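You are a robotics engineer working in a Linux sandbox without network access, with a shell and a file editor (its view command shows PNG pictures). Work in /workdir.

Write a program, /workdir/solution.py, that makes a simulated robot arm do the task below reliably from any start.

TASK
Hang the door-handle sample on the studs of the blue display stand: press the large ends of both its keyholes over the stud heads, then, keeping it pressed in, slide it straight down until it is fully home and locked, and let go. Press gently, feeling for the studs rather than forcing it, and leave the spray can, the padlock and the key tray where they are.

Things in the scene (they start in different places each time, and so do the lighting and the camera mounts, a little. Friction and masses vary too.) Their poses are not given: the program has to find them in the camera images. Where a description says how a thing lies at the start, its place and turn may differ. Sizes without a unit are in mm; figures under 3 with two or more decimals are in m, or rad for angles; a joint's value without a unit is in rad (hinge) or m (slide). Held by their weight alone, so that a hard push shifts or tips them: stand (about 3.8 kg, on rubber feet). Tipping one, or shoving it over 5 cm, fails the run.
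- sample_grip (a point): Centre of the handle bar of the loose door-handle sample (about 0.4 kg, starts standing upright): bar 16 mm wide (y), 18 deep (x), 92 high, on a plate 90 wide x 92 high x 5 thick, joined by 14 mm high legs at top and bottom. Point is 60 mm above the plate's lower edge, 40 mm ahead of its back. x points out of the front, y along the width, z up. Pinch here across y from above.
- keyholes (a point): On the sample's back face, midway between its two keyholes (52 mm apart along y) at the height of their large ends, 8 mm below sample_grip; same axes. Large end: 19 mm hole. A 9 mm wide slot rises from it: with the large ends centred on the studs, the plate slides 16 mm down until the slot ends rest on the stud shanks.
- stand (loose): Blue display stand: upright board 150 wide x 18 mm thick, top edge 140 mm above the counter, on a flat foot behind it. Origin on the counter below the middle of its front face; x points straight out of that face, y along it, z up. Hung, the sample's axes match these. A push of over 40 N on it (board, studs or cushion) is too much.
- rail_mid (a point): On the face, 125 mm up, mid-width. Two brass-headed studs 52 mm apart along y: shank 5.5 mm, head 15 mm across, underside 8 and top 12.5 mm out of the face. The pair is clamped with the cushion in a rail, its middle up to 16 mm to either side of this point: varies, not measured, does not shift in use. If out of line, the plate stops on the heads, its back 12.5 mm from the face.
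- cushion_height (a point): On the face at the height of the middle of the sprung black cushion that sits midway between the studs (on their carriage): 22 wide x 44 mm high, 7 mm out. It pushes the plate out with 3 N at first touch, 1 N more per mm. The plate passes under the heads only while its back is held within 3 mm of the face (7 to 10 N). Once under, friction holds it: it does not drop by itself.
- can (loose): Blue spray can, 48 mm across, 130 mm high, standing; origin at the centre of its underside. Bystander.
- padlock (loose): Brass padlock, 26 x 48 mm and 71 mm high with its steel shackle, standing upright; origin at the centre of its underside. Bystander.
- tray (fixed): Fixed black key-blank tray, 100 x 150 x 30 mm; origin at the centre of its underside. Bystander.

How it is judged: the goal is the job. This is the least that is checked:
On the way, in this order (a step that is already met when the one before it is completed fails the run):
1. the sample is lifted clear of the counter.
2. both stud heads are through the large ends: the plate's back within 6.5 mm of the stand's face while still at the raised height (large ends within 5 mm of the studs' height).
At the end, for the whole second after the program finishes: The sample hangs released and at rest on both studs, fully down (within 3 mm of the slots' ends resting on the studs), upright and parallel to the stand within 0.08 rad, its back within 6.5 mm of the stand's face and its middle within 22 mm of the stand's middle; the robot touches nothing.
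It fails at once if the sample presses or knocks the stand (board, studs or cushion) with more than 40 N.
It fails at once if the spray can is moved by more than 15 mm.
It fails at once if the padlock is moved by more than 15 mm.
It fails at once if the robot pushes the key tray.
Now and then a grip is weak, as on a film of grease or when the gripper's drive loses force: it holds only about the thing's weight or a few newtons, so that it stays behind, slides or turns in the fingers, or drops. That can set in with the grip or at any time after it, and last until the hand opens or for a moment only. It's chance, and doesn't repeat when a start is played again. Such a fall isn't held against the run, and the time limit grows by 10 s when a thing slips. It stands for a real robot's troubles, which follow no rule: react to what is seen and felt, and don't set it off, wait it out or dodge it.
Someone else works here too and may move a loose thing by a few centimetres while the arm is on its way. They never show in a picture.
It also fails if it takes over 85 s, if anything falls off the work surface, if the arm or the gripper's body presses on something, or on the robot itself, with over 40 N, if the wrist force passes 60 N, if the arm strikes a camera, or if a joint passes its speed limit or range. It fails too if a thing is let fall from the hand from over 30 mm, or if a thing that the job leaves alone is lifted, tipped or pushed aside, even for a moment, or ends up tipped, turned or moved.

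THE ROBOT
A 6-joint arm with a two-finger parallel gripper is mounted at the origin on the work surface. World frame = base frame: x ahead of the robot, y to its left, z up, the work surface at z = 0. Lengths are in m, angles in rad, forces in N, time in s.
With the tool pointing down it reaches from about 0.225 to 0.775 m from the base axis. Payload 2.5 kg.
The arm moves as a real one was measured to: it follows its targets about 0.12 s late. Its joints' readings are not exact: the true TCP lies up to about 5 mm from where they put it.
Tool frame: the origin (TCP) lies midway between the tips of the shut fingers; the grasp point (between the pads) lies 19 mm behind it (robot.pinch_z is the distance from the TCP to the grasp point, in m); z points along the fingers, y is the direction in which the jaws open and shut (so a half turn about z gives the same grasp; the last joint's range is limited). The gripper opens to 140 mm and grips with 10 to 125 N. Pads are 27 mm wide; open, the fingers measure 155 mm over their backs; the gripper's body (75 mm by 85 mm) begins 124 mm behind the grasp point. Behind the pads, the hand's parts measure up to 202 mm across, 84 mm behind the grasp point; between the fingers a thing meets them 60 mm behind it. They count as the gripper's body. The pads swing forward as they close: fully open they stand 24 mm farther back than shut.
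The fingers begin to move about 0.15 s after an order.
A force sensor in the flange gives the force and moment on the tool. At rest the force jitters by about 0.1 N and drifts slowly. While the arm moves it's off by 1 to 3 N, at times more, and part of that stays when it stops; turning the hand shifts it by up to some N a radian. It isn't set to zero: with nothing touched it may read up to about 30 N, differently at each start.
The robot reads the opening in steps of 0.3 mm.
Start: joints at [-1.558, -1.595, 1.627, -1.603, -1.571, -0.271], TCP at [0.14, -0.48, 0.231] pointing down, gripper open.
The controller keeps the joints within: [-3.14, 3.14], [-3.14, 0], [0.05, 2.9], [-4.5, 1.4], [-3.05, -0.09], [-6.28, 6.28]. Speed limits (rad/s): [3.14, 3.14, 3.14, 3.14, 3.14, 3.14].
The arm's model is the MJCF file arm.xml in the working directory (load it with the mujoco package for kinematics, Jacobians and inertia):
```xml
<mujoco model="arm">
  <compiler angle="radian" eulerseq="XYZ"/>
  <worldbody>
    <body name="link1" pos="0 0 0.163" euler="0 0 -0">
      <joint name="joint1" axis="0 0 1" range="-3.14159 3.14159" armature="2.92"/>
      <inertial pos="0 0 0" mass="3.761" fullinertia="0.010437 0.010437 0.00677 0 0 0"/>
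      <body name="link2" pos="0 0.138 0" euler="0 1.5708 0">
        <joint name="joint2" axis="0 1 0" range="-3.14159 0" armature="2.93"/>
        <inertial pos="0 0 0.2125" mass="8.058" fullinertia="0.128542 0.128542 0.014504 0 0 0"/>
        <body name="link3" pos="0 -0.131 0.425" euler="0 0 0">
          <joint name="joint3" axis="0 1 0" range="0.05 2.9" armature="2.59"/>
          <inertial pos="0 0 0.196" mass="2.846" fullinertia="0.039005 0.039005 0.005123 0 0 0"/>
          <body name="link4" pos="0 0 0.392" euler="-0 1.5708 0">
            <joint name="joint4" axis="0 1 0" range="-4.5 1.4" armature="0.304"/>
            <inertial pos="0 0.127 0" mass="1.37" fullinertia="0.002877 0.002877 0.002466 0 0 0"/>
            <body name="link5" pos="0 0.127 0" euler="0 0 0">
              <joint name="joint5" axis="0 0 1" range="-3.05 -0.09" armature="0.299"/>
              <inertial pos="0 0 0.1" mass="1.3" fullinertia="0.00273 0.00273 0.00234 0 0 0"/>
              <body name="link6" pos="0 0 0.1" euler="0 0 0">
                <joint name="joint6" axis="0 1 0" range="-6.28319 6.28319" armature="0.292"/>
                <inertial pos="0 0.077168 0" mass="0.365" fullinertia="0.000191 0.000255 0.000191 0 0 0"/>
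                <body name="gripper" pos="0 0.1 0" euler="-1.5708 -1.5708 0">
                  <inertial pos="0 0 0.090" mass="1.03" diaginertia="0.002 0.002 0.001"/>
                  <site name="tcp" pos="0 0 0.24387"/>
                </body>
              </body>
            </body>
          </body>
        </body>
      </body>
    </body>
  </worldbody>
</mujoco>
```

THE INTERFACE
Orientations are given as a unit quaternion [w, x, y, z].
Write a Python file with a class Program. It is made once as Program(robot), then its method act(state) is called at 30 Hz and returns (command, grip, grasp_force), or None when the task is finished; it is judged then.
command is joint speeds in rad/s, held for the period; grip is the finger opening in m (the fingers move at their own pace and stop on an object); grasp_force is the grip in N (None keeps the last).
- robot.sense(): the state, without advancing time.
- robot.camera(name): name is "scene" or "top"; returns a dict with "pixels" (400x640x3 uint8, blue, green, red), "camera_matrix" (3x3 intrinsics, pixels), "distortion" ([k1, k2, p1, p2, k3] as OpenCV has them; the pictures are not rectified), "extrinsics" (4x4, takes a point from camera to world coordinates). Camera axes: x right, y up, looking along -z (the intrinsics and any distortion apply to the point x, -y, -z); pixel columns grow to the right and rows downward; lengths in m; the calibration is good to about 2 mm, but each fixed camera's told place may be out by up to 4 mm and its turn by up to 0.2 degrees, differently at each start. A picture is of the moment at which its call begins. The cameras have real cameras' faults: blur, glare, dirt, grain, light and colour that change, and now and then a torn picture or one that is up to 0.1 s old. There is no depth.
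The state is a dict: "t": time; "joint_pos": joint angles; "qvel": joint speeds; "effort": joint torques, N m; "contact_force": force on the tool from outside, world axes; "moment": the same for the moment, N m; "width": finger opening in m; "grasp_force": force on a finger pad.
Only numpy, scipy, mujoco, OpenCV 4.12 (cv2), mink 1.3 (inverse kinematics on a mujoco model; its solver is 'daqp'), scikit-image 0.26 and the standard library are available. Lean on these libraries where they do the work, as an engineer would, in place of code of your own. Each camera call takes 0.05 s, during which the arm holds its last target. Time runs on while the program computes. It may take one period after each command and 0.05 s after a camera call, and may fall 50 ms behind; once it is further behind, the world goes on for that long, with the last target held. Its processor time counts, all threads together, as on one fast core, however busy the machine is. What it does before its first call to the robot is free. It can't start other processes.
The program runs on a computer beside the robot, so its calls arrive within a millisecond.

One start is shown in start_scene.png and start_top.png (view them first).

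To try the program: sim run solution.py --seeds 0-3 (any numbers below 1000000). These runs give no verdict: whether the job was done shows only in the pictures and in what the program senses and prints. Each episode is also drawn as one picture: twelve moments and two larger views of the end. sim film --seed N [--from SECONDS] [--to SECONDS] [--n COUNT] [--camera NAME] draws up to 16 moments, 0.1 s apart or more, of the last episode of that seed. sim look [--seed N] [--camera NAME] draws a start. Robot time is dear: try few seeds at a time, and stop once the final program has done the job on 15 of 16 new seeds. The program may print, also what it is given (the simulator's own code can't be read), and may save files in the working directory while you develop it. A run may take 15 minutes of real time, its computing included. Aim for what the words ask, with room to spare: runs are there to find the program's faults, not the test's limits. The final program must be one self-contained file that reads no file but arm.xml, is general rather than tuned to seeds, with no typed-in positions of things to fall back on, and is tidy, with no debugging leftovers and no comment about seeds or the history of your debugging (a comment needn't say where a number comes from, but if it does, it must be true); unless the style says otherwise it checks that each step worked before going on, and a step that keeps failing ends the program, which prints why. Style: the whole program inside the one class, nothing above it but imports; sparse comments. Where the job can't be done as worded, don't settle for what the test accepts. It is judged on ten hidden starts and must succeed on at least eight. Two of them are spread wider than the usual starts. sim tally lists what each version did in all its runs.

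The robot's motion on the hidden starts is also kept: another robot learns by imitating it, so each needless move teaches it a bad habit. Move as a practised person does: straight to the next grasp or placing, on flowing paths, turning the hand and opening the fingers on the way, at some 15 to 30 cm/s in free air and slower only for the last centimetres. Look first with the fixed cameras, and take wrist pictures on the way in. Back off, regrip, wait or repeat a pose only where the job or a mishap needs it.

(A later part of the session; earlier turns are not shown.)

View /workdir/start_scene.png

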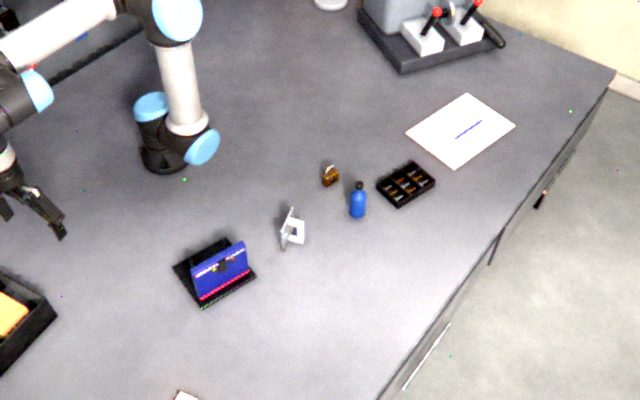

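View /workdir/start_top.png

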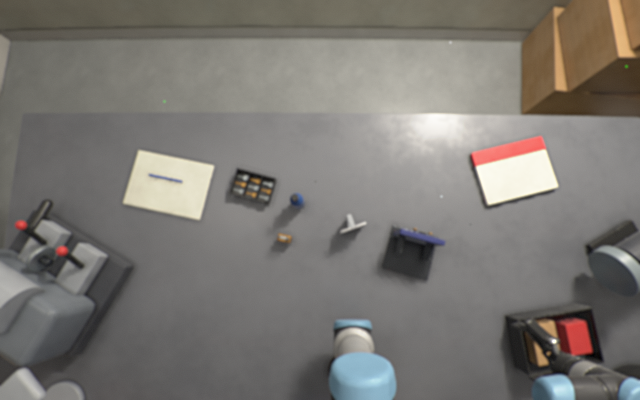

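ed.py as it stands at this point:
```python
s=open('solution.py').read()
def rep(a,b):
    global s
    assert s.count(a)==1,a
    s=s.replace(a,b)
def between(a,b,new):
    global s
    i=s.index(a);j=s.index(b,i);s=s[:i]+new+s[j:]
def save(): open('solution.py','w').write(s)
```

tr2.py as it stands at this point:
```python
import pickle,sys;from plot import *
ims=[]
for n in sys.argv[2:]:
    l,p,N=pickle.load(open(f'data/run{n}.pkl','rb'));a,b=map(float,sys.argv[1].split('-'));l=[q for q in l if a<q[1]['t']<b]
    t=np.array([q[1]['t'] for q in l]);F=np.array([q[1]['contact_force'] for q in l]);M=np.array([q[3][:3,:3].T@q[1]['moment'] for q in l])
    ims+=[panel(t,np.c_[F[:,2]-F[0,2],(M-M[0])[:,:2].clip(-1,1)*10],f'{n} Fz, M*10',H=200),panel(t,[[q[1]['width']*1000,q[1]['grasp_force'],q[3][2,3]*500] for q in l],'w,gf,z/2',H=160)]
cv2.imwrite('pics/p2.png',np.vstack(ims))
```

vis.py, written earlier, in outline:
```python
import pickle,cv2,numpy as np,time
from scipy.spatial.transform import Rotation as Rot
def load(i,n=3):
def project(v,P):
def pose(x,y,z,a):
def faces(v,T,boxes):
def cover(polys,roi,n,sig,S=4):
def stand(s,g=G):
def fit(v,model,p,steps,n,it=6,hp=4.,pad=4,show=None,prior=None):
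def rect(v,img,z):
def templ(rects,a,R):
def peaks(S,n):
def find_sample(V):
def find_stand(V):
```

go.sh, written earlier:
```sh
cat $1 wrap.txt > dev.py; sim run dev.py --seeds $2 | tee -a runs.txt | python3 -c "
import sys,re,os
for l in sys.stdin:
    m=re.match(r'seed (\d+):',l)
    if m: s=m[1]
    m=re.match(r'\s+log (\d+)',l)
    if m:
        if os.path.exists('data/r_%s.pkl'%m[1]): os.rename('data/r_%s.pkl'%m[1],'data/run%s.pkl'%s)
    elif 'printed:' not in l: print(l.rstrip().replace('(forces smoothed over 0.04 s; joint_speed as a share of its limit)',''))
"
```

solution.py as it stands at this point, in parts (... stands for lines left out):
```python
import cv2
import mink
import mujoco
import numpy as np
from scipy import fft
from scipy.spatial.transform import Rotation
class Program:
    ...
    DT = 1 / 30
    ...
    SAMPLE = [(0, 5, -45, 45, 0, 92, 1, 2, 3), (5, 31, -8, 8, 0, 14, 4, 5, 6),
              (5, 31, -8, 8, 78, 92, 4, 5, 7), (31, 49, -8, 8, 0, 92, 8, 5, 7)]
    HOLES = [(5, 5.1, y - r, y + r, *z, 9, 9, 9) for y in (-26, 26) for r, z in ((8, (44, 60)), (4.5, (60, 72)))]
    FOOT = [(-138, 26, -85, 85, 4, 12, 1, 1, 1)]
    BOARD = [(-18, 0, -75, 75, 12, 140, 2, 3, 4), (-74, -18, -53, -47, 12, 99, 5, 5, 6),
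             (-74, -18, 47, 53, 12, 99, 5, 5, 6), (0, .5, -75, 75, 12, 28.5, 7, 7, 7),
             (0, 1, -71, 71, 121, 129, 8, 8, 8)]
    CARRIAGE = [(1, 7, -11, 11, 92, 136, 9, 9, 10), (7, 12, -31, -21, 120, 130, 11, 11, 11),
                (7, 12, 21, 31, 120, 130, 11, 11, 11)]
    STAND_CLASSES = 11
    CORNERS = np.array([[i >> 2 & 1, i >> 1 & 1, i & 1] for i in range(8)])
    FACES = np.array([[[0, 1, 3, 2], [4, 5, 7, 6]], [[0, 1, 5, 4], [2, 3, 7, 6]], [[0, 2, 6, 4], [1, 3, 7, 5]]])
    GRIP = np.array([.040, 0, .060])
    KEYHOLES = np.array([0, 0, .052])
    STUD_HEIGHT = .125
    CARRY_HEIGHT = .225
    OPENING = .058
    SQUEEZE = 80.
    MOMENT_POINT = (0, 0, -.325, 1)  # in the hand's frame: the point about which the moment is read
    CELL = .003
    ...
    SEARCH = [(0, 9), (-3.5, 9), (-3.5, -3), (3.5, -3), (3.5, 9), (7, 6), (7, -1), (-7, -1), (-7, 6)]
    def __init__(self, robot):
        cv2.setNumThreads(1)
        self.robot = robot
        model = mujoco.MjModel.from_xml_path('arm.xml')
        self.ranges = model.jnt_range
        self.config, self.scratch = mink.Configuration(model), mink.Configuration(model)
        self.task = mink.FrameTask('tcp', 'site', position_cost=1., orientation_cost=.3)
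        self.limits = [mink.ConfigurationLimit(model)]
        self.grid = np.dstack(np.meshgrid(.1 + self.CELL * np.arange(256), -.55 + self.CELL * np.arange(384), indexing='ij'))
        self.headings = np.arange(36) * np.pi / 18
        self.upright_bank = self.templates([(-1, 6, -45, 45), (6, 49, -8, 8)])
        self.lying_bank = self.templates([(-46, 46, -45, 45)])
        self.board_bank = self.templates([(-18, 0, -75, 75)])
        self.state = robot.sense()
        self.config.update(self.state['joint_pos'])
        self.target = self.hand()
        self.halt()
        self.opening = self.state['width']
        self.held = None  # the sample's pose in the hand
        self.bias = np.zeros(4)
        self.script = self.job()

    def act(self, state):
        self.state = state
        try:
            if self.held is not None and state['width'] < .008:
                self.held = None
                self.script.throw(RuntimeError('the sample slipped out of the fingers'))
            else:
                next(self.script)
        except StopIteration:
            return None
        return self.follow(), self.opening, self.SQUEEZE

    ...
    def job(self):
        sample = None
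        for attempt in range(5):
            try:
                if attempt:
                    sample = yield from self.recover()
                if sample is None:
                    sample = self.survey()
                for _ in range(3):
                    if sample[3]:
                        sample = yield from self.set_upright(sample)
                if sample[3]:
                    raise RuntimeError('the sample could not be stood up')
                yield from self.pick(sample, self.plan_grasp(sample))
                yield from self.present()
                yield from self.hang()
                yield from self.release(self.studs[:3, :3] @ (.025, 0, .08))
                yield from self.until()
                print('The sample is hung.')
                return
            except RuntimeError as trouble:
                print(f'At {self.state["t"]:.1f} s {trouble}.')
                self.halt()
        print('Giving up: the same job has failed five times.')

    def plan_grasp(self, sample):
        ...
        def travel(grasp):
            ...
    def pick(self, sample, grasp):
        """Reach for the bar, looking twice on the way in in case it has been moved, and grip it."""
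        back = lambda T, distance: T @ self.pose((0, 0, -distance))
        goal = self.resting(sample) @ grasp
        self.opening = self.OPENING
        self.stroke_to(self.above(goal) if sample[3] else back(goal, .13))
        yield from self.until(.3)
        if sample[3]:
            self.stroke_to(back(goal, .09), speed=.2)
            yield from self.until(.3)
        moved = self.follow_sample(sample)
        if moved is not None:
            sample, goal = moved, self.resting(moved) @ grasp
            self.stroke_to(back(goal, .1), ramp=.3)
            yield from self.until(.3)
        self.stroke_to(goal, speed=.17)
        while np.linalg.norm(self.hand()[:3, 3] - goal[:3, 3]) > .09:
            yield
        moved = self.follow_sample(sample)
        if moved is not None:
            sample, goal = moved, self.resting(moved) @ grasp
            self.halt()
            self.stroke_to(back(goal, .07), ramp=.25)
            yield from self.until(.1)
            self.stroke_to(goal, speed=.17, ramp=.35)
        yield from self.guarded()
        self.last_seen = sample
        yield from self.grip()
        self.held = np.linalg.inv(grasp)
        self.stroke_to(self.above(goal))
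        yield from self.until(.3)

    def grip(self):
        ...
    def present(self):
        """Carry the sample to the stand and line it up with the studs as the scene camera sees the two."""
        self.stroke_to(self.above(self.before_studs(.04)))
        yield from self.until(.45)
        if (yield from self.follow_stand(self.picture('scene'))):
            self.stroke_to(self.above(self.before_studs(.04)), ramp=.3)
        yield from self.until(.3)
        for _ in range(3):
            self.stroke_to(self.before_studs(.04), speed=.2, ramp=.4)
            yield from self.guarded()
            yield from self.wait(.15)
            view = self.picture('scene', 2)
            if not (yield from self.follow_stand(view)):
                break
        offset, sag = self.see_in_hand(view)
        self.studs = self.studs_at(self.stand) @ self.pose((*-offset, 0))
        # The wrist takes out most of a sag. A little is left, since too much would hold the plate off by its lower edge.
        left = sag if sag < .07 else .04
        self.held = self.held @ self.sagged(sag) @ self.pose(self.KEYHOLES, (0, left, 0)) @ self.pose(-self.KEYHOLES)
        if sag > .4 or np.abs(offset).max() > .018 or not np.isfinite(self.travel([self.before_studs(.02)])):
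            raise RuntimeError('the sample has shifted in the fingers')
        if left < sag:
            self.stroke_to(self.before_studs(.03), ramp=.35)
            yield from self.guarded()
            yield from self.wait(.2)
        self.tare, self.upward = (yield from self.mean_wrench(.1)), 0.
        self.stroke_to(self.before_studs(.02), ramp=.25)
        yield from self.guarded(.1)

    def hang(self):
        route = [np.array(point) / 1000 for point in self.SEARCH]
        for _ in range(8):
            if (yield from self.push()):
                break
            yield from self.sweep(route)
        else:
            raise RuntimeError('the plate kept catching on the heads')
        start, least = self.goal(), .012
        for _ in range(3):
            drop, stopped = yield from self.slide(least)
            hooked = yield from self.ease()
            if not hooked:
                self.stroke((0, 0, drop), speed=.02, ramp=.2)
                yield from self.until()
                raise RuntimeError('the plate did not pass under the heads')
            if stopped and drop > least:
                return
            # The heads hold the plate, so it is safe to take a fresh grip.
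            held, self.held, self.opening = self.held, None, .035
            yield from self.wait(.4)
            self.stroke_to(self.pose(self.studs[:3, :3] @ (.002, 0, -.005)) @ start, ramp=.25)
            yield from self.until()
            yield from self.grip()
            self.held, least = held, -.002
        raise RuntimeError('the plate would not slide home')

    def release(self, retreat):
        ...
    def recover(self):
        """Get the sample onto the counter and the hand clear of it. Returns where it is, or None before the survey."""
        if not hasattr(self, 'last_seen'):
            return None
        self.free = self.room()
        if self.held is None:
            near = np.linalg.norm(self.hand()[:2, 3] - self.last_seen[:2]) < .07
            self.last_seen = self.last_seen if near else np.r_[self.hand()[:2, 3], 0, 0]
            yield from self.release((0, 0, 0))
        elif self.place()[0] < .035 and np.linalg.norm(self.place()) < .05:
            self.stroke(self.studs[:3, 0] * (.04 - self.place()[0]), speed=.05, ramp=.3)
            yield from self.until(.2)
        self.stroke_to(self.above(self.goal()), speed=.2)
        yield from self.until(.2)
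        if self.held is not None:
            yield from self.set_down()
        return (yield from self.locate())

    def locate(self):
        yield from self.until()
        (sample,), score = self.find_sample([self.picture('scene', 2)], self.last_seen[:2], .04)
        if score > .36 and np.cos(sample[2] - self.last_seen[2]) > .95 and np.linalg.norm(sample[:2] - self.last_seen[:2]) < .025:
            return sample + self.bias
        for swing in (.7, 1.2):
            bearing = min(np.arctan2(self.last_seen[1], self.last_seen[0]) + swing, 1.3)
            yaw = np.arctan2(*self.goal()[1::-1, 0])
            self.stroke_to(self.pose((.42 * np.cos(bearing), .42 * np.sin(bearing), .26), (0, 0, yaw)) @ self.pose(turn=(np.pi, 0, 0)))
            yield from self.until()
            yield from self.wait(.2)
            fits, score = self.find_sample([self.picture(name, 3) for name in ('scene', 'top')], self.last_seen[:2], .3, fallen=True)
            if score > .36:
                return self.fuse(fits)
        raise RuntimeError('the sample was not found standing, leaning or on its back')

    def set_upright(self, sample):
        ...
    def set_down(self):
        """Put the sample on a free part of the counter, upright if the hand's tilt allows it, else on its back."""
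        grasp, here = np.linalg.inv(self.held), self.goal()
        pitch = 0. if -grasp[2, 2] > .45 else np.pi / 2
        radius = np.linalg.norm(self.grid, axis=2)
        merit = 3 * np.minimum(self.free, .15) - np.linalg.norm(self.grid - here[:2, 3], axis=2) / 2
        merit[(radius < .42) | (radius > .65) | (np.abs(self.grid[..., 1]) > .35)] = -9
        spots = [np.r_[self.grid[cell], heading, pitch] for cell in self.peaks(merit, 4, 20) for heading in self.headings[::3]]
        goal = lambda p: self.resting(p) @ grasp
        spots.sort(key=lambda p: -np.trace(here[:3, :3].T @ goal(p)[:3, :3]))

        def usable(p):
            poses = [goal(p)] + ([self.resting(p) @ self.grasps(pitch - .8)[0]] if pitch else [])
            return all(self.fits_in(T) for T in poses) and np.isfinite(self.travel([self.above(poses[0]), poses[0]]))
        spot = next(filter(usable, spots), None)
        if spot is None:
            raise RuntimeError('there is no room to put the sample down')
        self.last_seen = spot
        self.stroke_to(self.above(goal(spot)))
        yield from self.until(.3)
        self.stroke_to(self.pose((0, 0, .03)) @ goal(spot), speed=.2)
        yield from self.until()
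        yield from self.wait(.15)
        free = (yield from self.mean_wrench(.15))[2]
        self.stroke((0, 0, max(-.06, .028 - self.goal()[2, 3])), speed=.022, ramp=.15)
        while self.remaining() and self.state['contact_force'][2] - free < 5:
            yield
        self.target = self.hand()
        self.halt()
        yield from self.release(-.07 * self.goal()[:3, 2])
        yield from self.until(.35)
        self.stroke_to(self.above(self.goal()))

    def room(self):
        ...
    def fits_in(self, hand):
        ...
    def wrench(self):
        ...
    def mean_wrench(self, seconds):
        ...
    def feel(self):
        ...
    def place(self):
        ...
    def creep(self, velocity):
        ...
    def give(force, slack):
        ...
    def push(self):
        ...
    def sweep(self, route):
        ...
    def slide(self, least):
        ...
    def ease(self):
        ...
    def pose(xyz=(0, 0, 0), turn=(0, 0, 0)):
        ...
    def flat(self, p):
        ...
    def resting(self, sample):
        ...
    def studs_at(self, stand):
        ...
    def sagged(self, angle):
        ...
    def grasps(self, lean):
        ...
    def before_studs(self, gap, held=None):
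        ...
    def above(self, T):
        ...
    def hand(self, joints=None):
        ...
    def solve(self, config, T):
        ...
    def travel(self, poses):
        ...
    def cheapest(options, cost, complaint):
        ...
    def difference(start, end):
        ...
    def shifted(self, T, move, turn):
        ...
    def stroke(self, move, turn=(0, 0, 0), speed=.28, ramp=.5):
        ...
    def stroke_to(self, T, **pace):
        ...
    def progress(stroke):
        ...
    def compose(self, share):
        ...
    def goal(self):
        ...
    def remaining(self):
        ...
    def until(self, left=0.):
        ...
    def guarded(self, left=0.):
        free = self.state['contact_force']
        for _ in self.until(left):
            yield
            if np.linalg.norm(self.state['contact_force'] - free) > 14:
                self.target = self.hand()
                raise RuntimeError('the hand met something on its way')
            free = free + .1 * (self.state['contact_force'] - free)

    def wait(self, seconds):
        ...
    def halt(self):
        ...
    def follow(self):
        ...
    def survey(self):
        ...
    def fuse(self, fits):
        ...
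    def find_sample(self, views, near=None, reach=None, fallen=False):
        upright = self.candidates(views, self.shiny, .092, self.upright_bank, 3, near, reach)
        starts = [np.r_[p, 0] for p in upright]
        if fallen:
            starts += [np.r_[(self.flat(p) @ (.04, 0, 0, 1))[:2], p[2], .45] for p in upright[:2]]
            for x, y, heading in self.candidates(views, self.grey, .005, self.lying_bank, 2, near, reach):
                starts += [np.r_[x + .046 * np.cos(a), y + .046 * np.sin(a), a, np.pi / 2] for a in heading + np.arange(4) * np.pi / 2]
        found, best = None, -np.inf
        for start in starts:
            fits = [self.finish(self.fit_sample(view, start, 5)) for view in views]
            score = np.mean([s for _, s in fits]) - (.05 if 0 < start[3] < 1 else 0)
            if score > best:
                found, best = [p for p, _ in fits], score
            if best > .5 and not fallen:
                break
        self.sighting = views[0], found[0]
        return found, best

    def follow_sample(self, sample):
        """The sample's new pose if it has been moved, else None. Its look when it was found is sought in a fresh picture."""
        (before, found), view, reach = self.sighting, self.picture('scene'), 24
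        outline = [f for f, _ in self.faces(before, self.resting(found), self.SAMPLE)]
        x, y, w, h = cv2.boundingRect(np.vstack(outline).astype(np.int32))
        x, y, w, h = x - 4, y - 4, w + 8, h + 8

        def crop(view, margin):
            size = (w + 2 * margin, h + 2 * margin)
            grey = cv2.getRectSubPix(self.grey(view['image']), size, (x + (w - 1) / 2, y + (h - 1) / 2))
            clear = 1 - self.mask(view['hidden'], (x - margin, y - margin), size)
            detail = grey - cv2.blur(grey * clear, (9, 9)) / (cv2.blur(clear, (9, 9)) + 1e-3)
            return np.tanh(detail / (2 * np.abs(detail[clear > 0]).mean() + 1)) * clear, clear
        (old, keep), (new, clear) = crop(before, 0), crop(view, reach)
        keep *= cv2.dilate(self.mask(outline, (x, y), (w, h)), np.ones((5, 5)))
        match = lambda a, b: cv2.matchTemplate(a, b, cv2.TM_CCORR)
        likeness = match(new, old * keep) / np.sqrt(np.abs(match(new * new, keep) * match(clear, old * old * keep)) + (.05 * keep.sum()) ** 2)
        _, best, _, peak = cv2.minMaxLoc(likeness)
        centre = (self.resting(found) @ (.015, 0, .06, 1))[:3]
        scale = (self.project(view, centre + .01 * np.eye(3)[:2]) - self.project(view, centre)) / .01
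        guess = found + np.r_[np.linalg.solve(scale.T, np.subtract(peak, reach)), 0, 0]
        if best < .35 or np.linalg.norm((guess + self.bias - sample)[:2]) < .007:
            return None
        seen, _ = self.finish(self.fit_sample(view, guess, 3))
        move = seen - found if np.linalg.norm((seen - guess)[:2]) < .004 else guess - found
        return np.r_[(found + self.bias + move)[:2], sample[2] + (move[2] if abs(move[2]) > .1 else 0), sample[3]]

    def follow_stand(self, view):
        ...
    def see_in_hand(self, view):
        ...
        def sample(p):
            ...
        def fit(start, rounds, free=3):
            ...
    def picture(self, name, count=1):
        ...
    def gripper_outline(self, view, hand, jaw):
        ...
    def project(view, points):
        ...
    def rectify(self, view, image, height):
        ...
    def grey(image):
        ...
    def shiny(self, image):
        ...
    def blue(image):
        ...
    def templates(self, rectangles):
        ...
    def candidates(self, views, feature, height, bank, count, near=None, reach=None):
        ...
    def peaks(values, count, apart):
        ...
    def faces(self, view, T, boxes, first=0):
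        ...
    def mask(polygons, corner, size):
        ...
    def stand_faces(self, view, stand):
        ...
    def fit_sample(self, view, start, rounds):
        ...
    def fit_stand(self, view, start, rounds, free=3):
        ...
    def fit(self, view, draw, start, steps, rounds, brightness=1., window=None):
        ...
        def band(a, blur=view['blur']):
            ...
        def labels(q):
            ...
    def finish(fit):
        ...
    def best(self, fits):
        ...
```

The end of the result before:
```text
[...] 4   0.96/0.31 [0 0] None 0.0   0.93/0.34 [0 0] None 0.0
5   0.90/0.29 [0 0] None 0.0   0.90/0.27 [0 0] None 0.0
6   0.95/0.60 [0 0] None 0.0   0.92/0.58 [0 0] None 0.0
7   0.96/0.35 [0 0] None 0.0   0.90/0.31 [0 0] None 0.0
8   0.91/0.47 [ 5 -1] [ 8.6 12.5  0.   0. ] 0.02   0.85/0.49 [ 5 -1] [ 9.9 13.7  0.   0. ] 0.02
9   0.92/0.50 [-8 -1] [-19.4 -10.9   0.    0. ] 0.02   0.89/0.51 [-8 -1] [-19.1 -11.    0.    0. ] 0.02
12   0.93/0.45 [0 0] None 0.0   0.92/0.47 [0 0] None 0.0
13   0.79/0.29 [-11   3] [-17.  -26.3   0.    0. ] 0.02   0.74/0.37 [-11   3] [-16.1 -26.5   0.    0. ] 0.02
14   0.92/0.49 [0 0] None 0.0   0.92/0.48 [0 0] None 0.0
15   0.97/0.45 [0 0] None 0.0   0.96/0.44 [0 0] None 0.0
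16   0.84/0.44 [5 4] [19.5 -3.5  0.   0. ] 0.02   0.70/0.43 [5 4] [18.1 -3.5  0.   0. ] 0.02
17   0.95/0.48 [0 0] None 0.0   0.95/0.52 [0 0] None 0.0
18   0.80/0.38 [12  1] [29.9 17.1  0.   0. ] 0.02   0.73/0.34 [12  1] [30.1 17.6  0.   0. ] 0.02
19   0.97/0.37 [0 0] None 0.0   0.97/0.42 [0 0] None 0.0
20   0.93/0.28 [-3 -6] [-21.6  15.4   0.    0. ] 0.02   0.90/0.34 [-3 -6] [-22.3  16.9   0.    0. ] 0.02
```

```bash
cd /workdir; python3 - <<'E'
from ed import *
rep("best < .35","best < .45");save()
E
cat solution.py > inj.py; cat >> inj.py <<'E'

_B0=Program
class Program(_B0):
    done=False
    def present(s):
        if not s.done:
            s.done=True
            yield from s.until()
            s.held=s.held@s.sagged(-.6)
            s.lie=True
            raise RuntimeError('INJECTED')
        yield from super().present()
E
bash go.sh inj.py 21-23
```

```text
seed 21: ran (52.59 s, 2.48 s of it while the program computed)
  peaks : {'wrist_N': 17.77, 'joint_speed': 0.49}
    find [[0.491, 0.268, 4.767, 0.0], [0.495, 0.267, 4.774, 0.0]] 0.59
    At 6.6 s INJECTED.
    find [[0.323, 0.315, 4.675, 0.0]] 0.3
    find [[0.294, 0.254, 4.709, 1.571], [0.299, 0.254, 4.702, 1.571]] 0.65
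    At 18.4 s the sample slipped out of the fingers.
    find [[0.326, 0.276, 3.156, 0.0]] 0.25
    find [[0.296, 0.265, 4.709, 1.571], [0.3, 0.265, 4.691, 1.571]] 0.62
    find [[0.358, 0.353, 4.738, 0.0]] 0.57
    At 36.2 s the sample slipped out of the fingers.
    find [[0.358, 0.352, 4.767, 0.0]] 0.56
    inhand [-2.8  1. ] 0.0 45.1
    push True [-1.4  0.  -0.2] 48.0
    slide True [ -1.3  -0.  -15.6]
    The sample is hung.
seed 22: ran (44.56 s, 2.31 s of it while the program computed)
  peaks : {'wrist_N': 13.57, 'joint_speed': 0.47}
    find [[0.612, 0.188, 5.307, 0.0], [0.615, 0.182, 5.32, 0.0]] 0.52
    At 6.7 s INJECTED.
    find [[0.641, 0.12, 0.421, 0.0]] 0.31
    find [[0.651, 0.107, 5.208, 1.571], [0.652, 0.102, 5.208, 1.571]] 0.59
    find [[0.665, 0.165, 1.159, 0.0]] 0.19
    find [[0.629, 0.152, 5.236, 0.0], [0.63, 0.147, 5.239, 0.0]] 0.52
    inhand [-9.2  2.4] 0.0 37.2
    push True [ 0.2  0.2 -0.1] 40.0
    slide True [  0.5  -0.1 -15.9]
    The sample is hung.
seed 23: ran (41.98 s, 2.16 s of it while the program computed)
  peaks : {'wrist_N': 18.77, 'joint_speed': 0.49}; upsets: ['sample was moved 27 mm at 3.0 s']
    find [[0.538, 0.13, 2.483, 0.0], [0.538, 0.128, 2.495, 0.0]] 0.48
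    moved [21.  16.9  0.   0. ] 3.6
    At 6.6 s INJECTED.
    find [[0.267, 0.305, 5.696, 0.0]] 0.2
    find [[0.241, 0.337, 2.615, 1.571], [0.242, 0.336, 2.627, 1.571]] 0.63
    find [[0.275, 0.316, 2.586, 0.0]] 0.34
    find [[0.275, 0.316, 2.587, 0.0], [0.276, 0.315, 2.607, 0.0]] 0.48
    inhand [ 0.2 -2. ] 0.0 34.6
    push True [ 0.1  0.  -0.1] 37.4
    slide True [  0.2  -0.1 -15.6]
    The sample is hung.
seed 21 drawn, picture: /workdir/pics/film_36_21.png
seed 22 drawn, picture: /workdir/pics/film_36_22.png
seed 23 drawn, picture: /workdir/pics/film_36_23.png
3 run
```

```bash
cd /workdir; sim film --seed 21 --from 6 --to 38 --n 16; python3 tr2.py 14-40 21 22
```

View /workdir/pics/film_36_22.png

View /workdir/pics/p2.png

```text
picture: /workdir/pics/part_0_21.png
```

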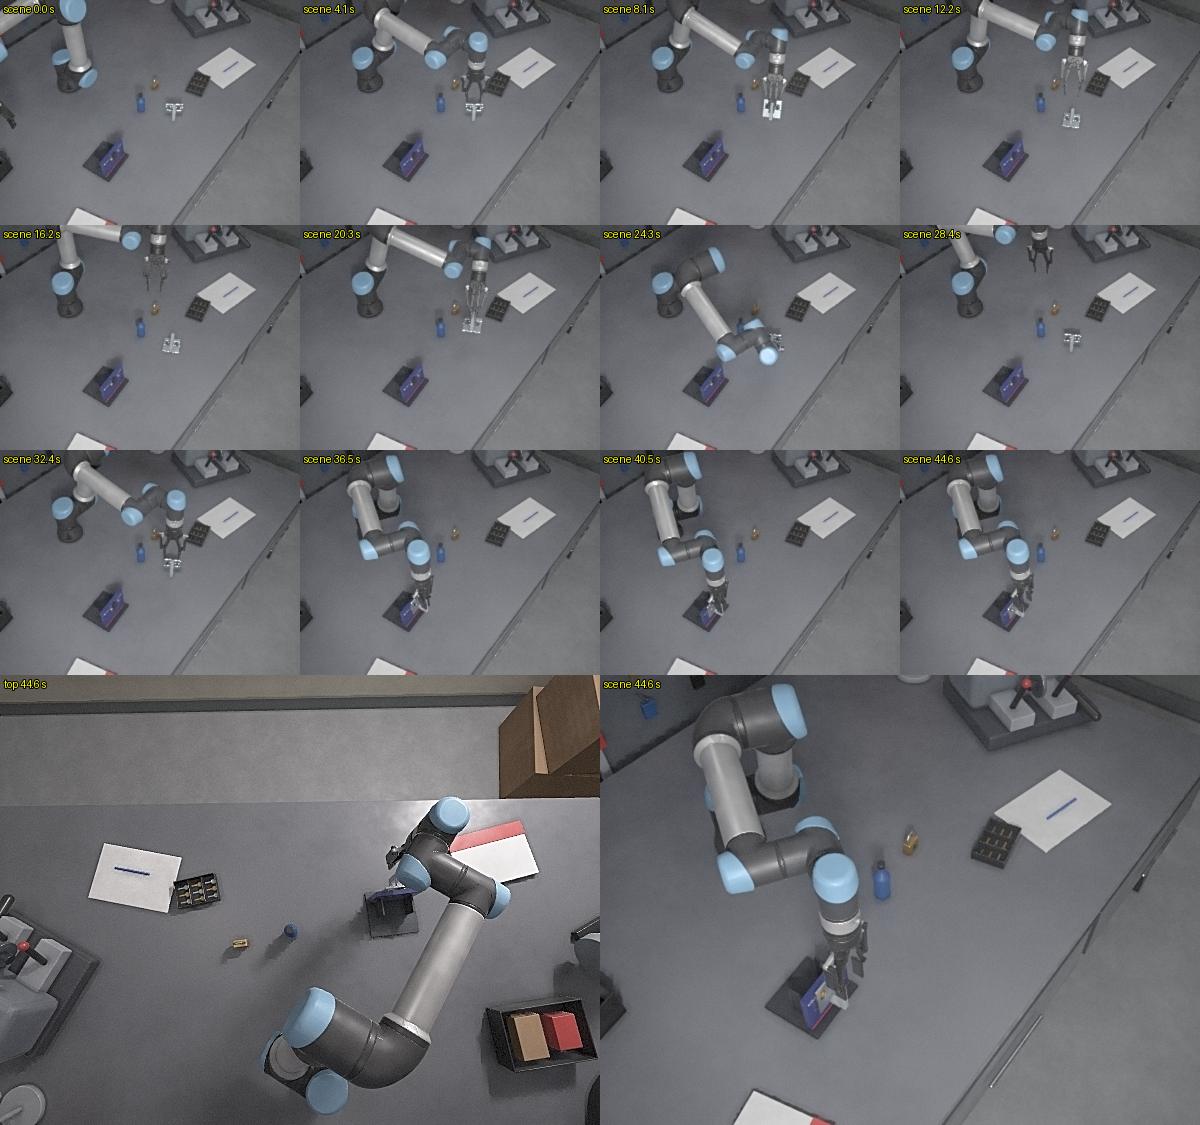

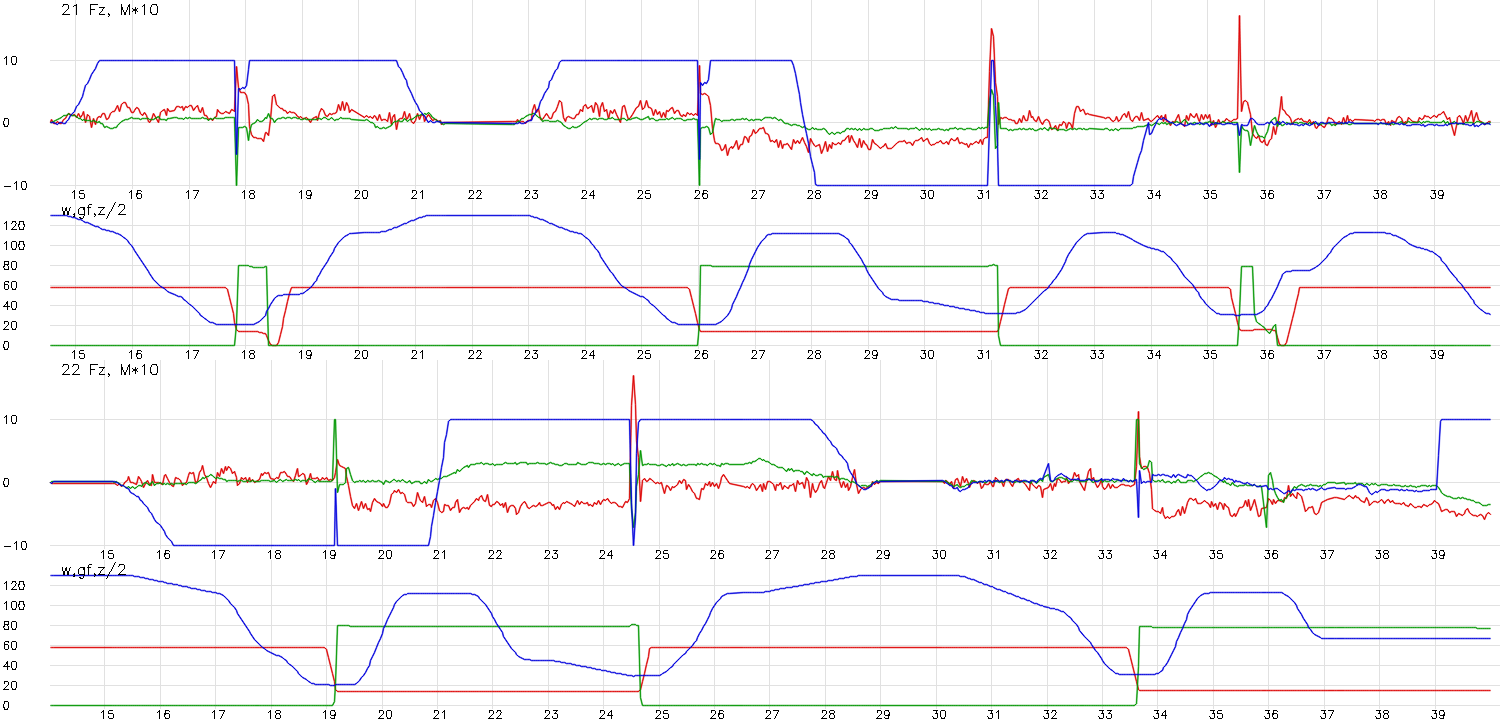

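```bash
cd /workdir; cat > t5.py <<'E'
import pickle,time,numpy as np,cv2,glob,sys
from solution import Program
from vis import sheet
np.set_printoptions(precision=3,suppress=True,linewidth=170)
class R:
    pinch_z=.0188
    def __init__(s,i): s.d=pickle.load(open(f'data/s{i}.pkl','rb'));s.n=0
    def sense(s): return s.d['st']
P=Program(R(0));ims=[]
for n in sys.argv[1:]:
    l,p,N=pickle.load(open(f'data/run{n}.pkl','rb'))
    for i in [i for i in range(2,len(p)) if p[i][0]=='top']:
        vs=[p[i-1][3],p[i][3]]
        for v in vs:v['image']=v['image'].astype(np.float32)
        f,sc=P.find_sample(vs,np.array([.5,.1]),.5,True);print(n,f[0],round(sc,2))
        for v,q in zip(vs,f):
            if q[3]>1:
                fl=np.r_[q[0]-.092*np.cos(q[2]),q[1]-.092*np.sin(q[2]),q[2]+np.pi,q[3]]
                print('    ',P.finish(P.fit_sample(v,q,3))[1],P.finish(P.fit_sample(v,fl,4))[1])
            c=P.project(v,(P.resting(q)@[0,0,.046,1])[:3]).astype(int);x,y=c-32
            z=cv2.resize(v['image'][y:y+64,x:x+64].astype(np.uint8),None,fx=5,fy=5,interpolation=cv2.INTER_CUBIC);ims.append(z.copy())
            for g,_ in P.faces(v,P.resting(q),P.SAMPLE+P.HOLES): cv2.polylines(z,[((g-(x,y)+.5)*5).astype(np.int32)],True,(0,255,255))
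            ims.append(z)
        c=P.candidates(vs,P.grey,.005,P.lying_bank,3,np.array([.5,.1]),.5);print('    cands',np.array(c).ravel())
sheet(ims,'pics/f.png',8,240)
E
OMP_NUM_THREADS=1 python3 t5.py 21 22 23
```

View /workdir/pics/f.png

```text
21 [0.294 0.254 4.709 1.571] 0.65
     0.6162174 0.59941435
     0.680551 0.55110735
    cands [0.298 0.299 1.571 0.583 0.593 2.967 0.634 0.581 2.967]
21 [0.296 0.265 4.709 1.571] 0.62
     0.56152636 0.5679512
     0.6669214 0.52694184
    cands [0.298 0.311 4.712 0.583 0.593 2.967 0.634 0.581 2.967]
22 [0.651 0.107 5.208 1.571] 0.59
     0.569948 0.48675382
     0.6025838 0.5161242
    cands [0.628 0.146 2.094 0.694 0.56  2.967 0.574 0.593 1.571]
22 [0.629 0.152 5.236 0.   ] 0.52
    cands [ 0.694  0.56   2.967  0.574  0.593  1.571  0.544 -0.379  0.175]
23 [0.241 0.337 2.615 1.571] 0.63
     0.5689671 0.5063907
     0.6976963 0.5630546
    cands [0.28  0.317 2.618 0.694 0.56  2.967 0.58  0.587 2.967]
23 [0.275 0.316 2.587 0.   ] 0.48
    cands [0.694 0.56  2.967 0.58  0.587 2.967 0.637 0.575 2.967]
```

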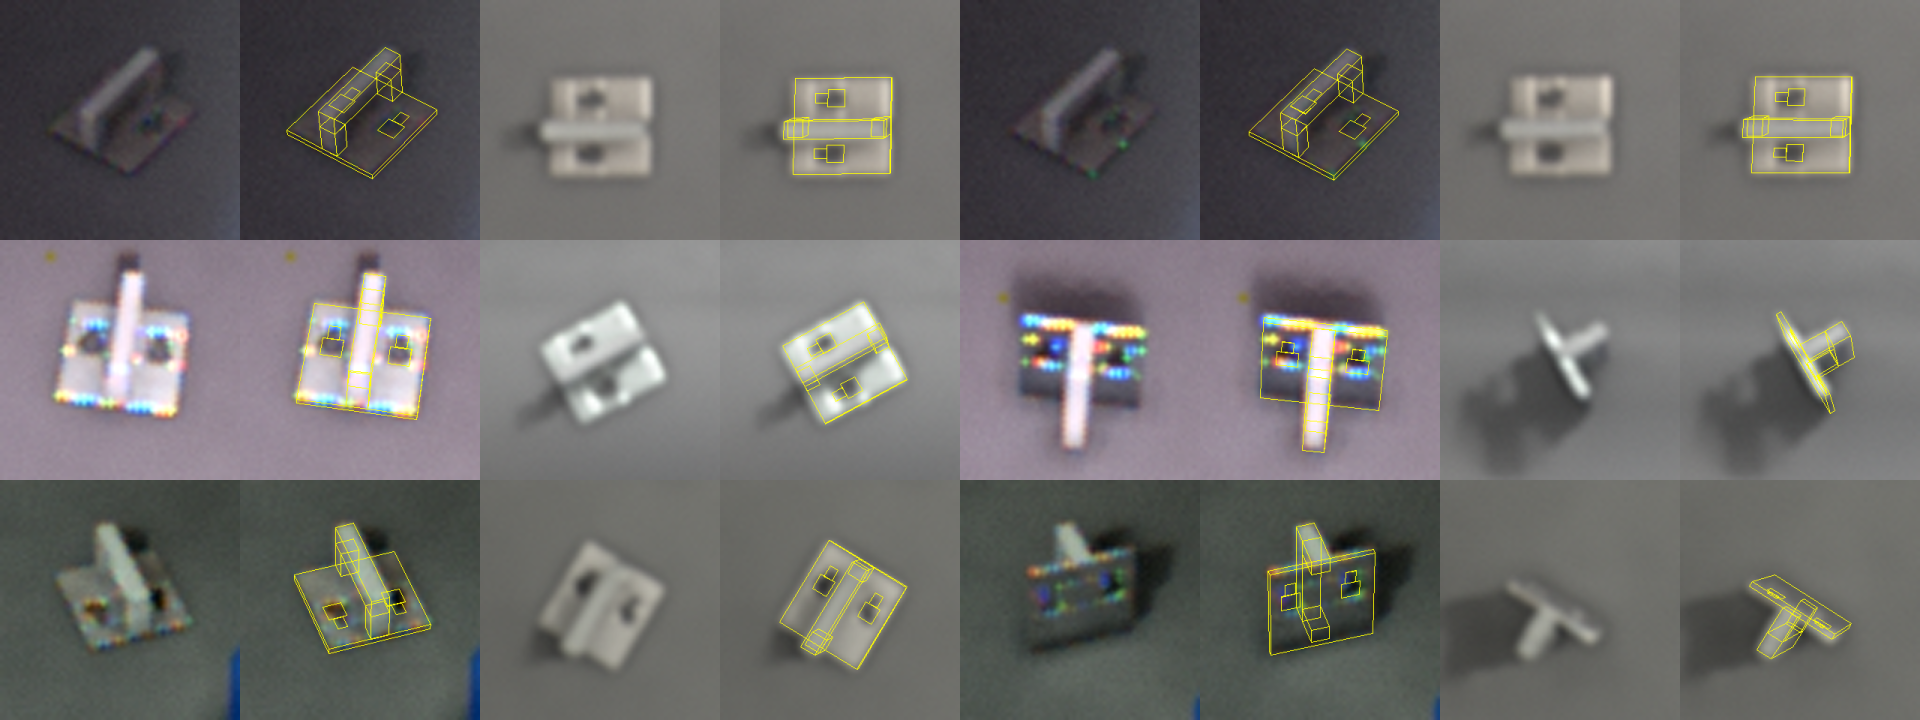

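```bash
cd /workdir; python3 - <<'E'
from ed import *
rep("""        self.state = state
        try:
""","""        self.state = state
        self.slack = self.slack + self.DT if self.held is not None and state['grasp_force'] < self.SQUEEZE / 2 else 0.
        try:
""")
rep("        self.bias = np.zeros(4)\n","        self.slack = 0.  # for how long the grip on it has lacked force\n        self.last_seen = None\n        self.bias = np.zeros(4)\n")
rep("if not hasattr(self, 'last_seen'):","if self.last_seen is None:")
rep("for attempt in range(5):","for attempt in range(6):")
rep("print('Giving up: the same job has failed five times.')","print('Giving up after six attempts.')")
between("        yield from self.grip()\n        self.held = np.linalg.inv(grasp)","    def grip","""        for _ in range(3):
            yield from self.grip()
            self.held = np.linalg.inv(grasp)
            self.stroke_to(self.above(goal))
            while self.hand()[2, 3] - goal[2, 3] < .008 and self.slack < .06:
                yield
            if self.slack < .06:
                yield from self.guarded(.3)
                return
            print('The grip gave way at lift-off; taking a fresh one.')
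            self.halt()
            yield from self.release((0, 0, 0))
            self.stroke_to(goal, ramp=.25)
            yield from self.guarded()
        raise RuntimeError('the grip kept giving way')

""")
rep("""        yield from self.until(.45)
        if (yield from self.follow_stand(self.picture('scene'))):
            self.stroke_to(self.above(self.before_studs(.04)), ramp=.3)
        yield from self.until(.3)
""","""        yield from self.guarded(.35)
        if (yield from self.follow_stand(self.picture('scene'))):
            self.stroke_to(self.above(self.before_studs(.04)), ramp=.3)
        yield from self.until(.3)
""")
rep("""                raise RuntimeError('the hand met something on its way')
""","""                raise RuntimeError('the hand met something on its way')
            if self.slack > .3:
                raise RuntimeError('the grip has lost its force')
""")
rep("""            self.stroke(self.studs[:3, 0] * (.04 - self.place()[0]), speed=.05, ramp=.3)
            yield from self.until(.2)
""","""            self.stroke(self.studs[:3, 0] * (.045 - self.place()[0]), speed=.05, ramp=.3)
            yield from self.until()
            yield from self.wait(.15)
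            self.held = self.held @ self.sagged(self.see_in_hand(self.picture('scene', 2))[1])
""")
rep("self.place()[0] < .035 and np.linalg.norm(self.place()) < .05","self.place()[0] < .028 and np.linalg.norm(self.place()) < .05")
rep("""        yield from self.until(.35)
        self.stroke_to(self.above(self.goal()))
""","""        yield from self.until(.3)
        level = [self.above(self.flat(spot) @ g) for g in self.grasps(0.)]
        self.stroke_to(max(level, key=lambda T: T[:3, 1] @ self.goal()[:3, 1]), speed=.2, ramp=.6)
""")
rep("self.lying_bank, 2, near","self.lying_bank, 3, near")
rep("if score > .36 and np.cos","if score > .3 and np.cos")
rep("self.last_seen[:2], .3, fallen=True","self.last_seen[:2], reach, fallen=True")
rep("for swing in (.7, 1.2):","for swing, reach in ((.7, .2), (1.2, .4)):")
save()
E
bash go.sh solution.py 24-35
```

```text
seed 24: ran (17.97 s, 1.19 s of it while the program computed)
  peaks : {'wrist_N': 11.79, 'joint_speed': 0.33}; upsets: ['sample was moved 35 mm at 3.8 s']
    find [[0.342, 0.254, 0.066, 0.0], [0.338, 0.264, 0.012, 0.0]] 0.6
    moved [-31.1 -14.5   0.    0. ] 4.4
    inhand [-2.5 -4.1] 0.0 10.5
    push True [-0.6  0.1 -0.2] 13.4
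    slide True [ -0.3  -0.  -15.3]
    The sample is hung.
seed 25: ran (16.95 s, 1.2 s of it while the program computed)
  peaks : {'wrist_N': 11.7, 'joint_speed': 0.53}
    find [[0.627, 0.071, 4.502, 0.0], [0.621, 0.075, 4.484, 0.0]] 0.63
    inhand [-10.4  -4.5] 0.0 9.6
    push True [-1.   0.2 -0.2] 12.4
    slide True [ -0.7  -0.  -15.9]
    The sample is hung.
seed 26: ran (17.14 s, 0.72 s of it while the program computed)
  peaks : {'wrist_N': 12.66, 'joint_speed': 0.45}
    find [[0.419, 0.299, 4.918, 0.0], [0.415, 0.295, 4.897, 0.0]] 0.54
    inhand [-5.2  3.2] 0.0 9.6
    push True [-0.5  0.2 -0.2] 12.5
    slide True [ -0.1  -0.1 -15.6]
    The sample is hung.
seed 27: ran (17.81 s, 0.46 s of it while the program computed)
  peaks : {'wrist_N': 12.01, 'joint_speed': 0.62}; upsets: ['sample was moved 32 mm at 3.7 s']
    find [[0.613, 0.364, 3.09, 0.0], [0.61, 0.361, 3.102, 0.0]] 0.56
    moved [-26.4  17.7   0.    0. ] 4.3
    inhand [ 0.4 -2.3] 0.0 10.5
    push True [ 1.3  0.  -0. ] 13.2
    slide True [  1.5  -0.1 -16.4]
    The sample is hung.
seed 28: ran (17.77 s, 0.62 s of it while the program computed)
  peaks : {'wrist_N': 11.4, 'joint_speed': 0.57}
    find [[0.443, 0.388, 3.284, 0.0], [0.439, 0.387, 3.301, 0.0]] 0.64
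    inhand [-2.1 -0.5] 0.0 10.1
    push True [ 0.5 -0.1 -0.1] 12.9
    slide True [  0.5  -0.1 -15.9]
    The sample is hung.
seed 29: ran (17.4 s, 0.78 s of it while the program computed)
  peaks : {'wrist_N': 12.01, 'joint_speed': 0.53}
    find [[0.524, 0.295, 4.105, 0.0], [0.515, 0.297, 4.138, 0.0]] 0.56
    inhand [ 0.1 -3.4] 0.0 10.0
    push True [ 0.3  0.1 -0. ] 12.8
    slide True [  0.7  -0.1 -16.3]
    The sample is hung.
seed 30: ran (16.62 s, 1.01 s of it while the program computed)
  peaks : {'wrist_N': 13.32, 'joint_speed': 0.45}
    find [[0.568, 0.087, 5.38, 0.0], [0.558, 0.088, 5.363, 0.0]] 0.6
    inhand [ 0.8 -0.1] 0.0 8.8
    push True [-0.6  0.2 -0.1] 11.7
    slide True [ -0.2  -0.2 -15.9]
    The sample is hung.
seed 31: ran (16.47 s, 0.38 s of it while the program computed)
  peaks : {'wrist_N': 12.11, 'joint_speed': 0.27}; upsets: ['sample was moved 18 mm at 3.0 s']
    find [[0.471, 0.156, 1.537, 0.0], [0.48, 0.156, 1.514, 0.0]] 0.57
    moved [-0.9 18.1  0.   0. ] 3.5
    inhand [-2.5 -2.5] 0.0 9.2
    push True [ 1.2  0.1 -0.2] 12.0
    slide True [  1.4   0.  -15.5]
    The sample is hung.
seed 32: ran (16.79 s, 0.68 s of it while the program computed)
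  peaks : {'wrist_N': 13.51, 'joint_speed': 0.45}
    find [[0.53, -0.017, 2.772, 0.0], [0.531, -0.008, 2.778, 0.0]] 0.52
    inhand [-9.2 -3.7] 0.0 9.1
    push True [0.5 0.  0.1] 11.9
    slide True [  0.6  -0.2 -16.4]
    The sample is hung.
seed 33: ran (16.13 s, 0.35 s of it while the program computed)
  peaks : {'wrist_N': 12.76, 'joint_speed': 0.39}; upsets: ['sample was moved 18 mm at 3.0 s']
    find [[0.558, 0.068, 1.523, 0.0], [0.555, 0.068, 1.534, 0.0]] 0.55
    moved [18.   2.5  0.   0. ] 3.4
    inhand [ 0.  -2.2] 0.0 8.7
    push True [-0.2  0.  -0.1] 11.5
    slide True [  0.1  -0.1 -15.9]
    The sample is hung.
seed 34: ran (16.57 s, 0.38 s of it while the program computed)
  peaks : {'wrist_N': 12.3, 'joint_speed': 0.55}
    find [[0.603, 0.122, 3.282, 0.0], [0.604, 0.119, 3.289, 0.0]] 0.58
    inhand [-9.4 -3.8] 0.0 9.5
    push True [ 1.8  0.1 -0.1] 12.2
    slide True [  2.1  -0.1 -16.2]
    The sample is hung.
seed 35: ran (17.32 s, 0.34 s of it while the program computed)
  peaks : {'wrist_N': 12.69, 'joint_speed': 0.52}; upsets: ['sample was moved 22 mm at 3.5 s']
    find [[0.589, 0.362, 4.88, 0.0], [0.584, 0.369, 4.891, 0.0]] 0.5
    moved [  3.4 -22.    0.    0. ] 4.1
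    inhand [-9.7 -5.3] 0.0 9.7
    push True [-0.4  0.2 -0.1] 12.6
    slide True [ -0.2  -0.1 -16.4]
    The sample is hung.
seed 24 drawn, picture: /workdir/pics/film_48_24.png
seed 25 drawn, picture: /workdir/pics/film_48_25.png
seed 26 drawn, picture: /workdir/pics/film_48_26.png
seed 27 drawn, picture: /workdir/pics/film_48_27.png
seed 28 drawn, picture: /workdir/pics/film_48_28.png
seed 29 drawn, picture: /workdir/pics/film_48_29.png
seed 30 drawn, picture: /workdir/pics/film_48_30.png
seed 31 drawn, picture: /workdir/pics/film_48_31.png
seed 32 drawn, picture: /workdir/pics/film_48_32.png
seed 33 drawn, picture: /workdir/pics/film_48_33.png
seed 34 drawn, picture: /workdir/pics/film_48_34.png
seed 35 drawn, picture: /workdir/pics/film_48_35.png
12 run
```

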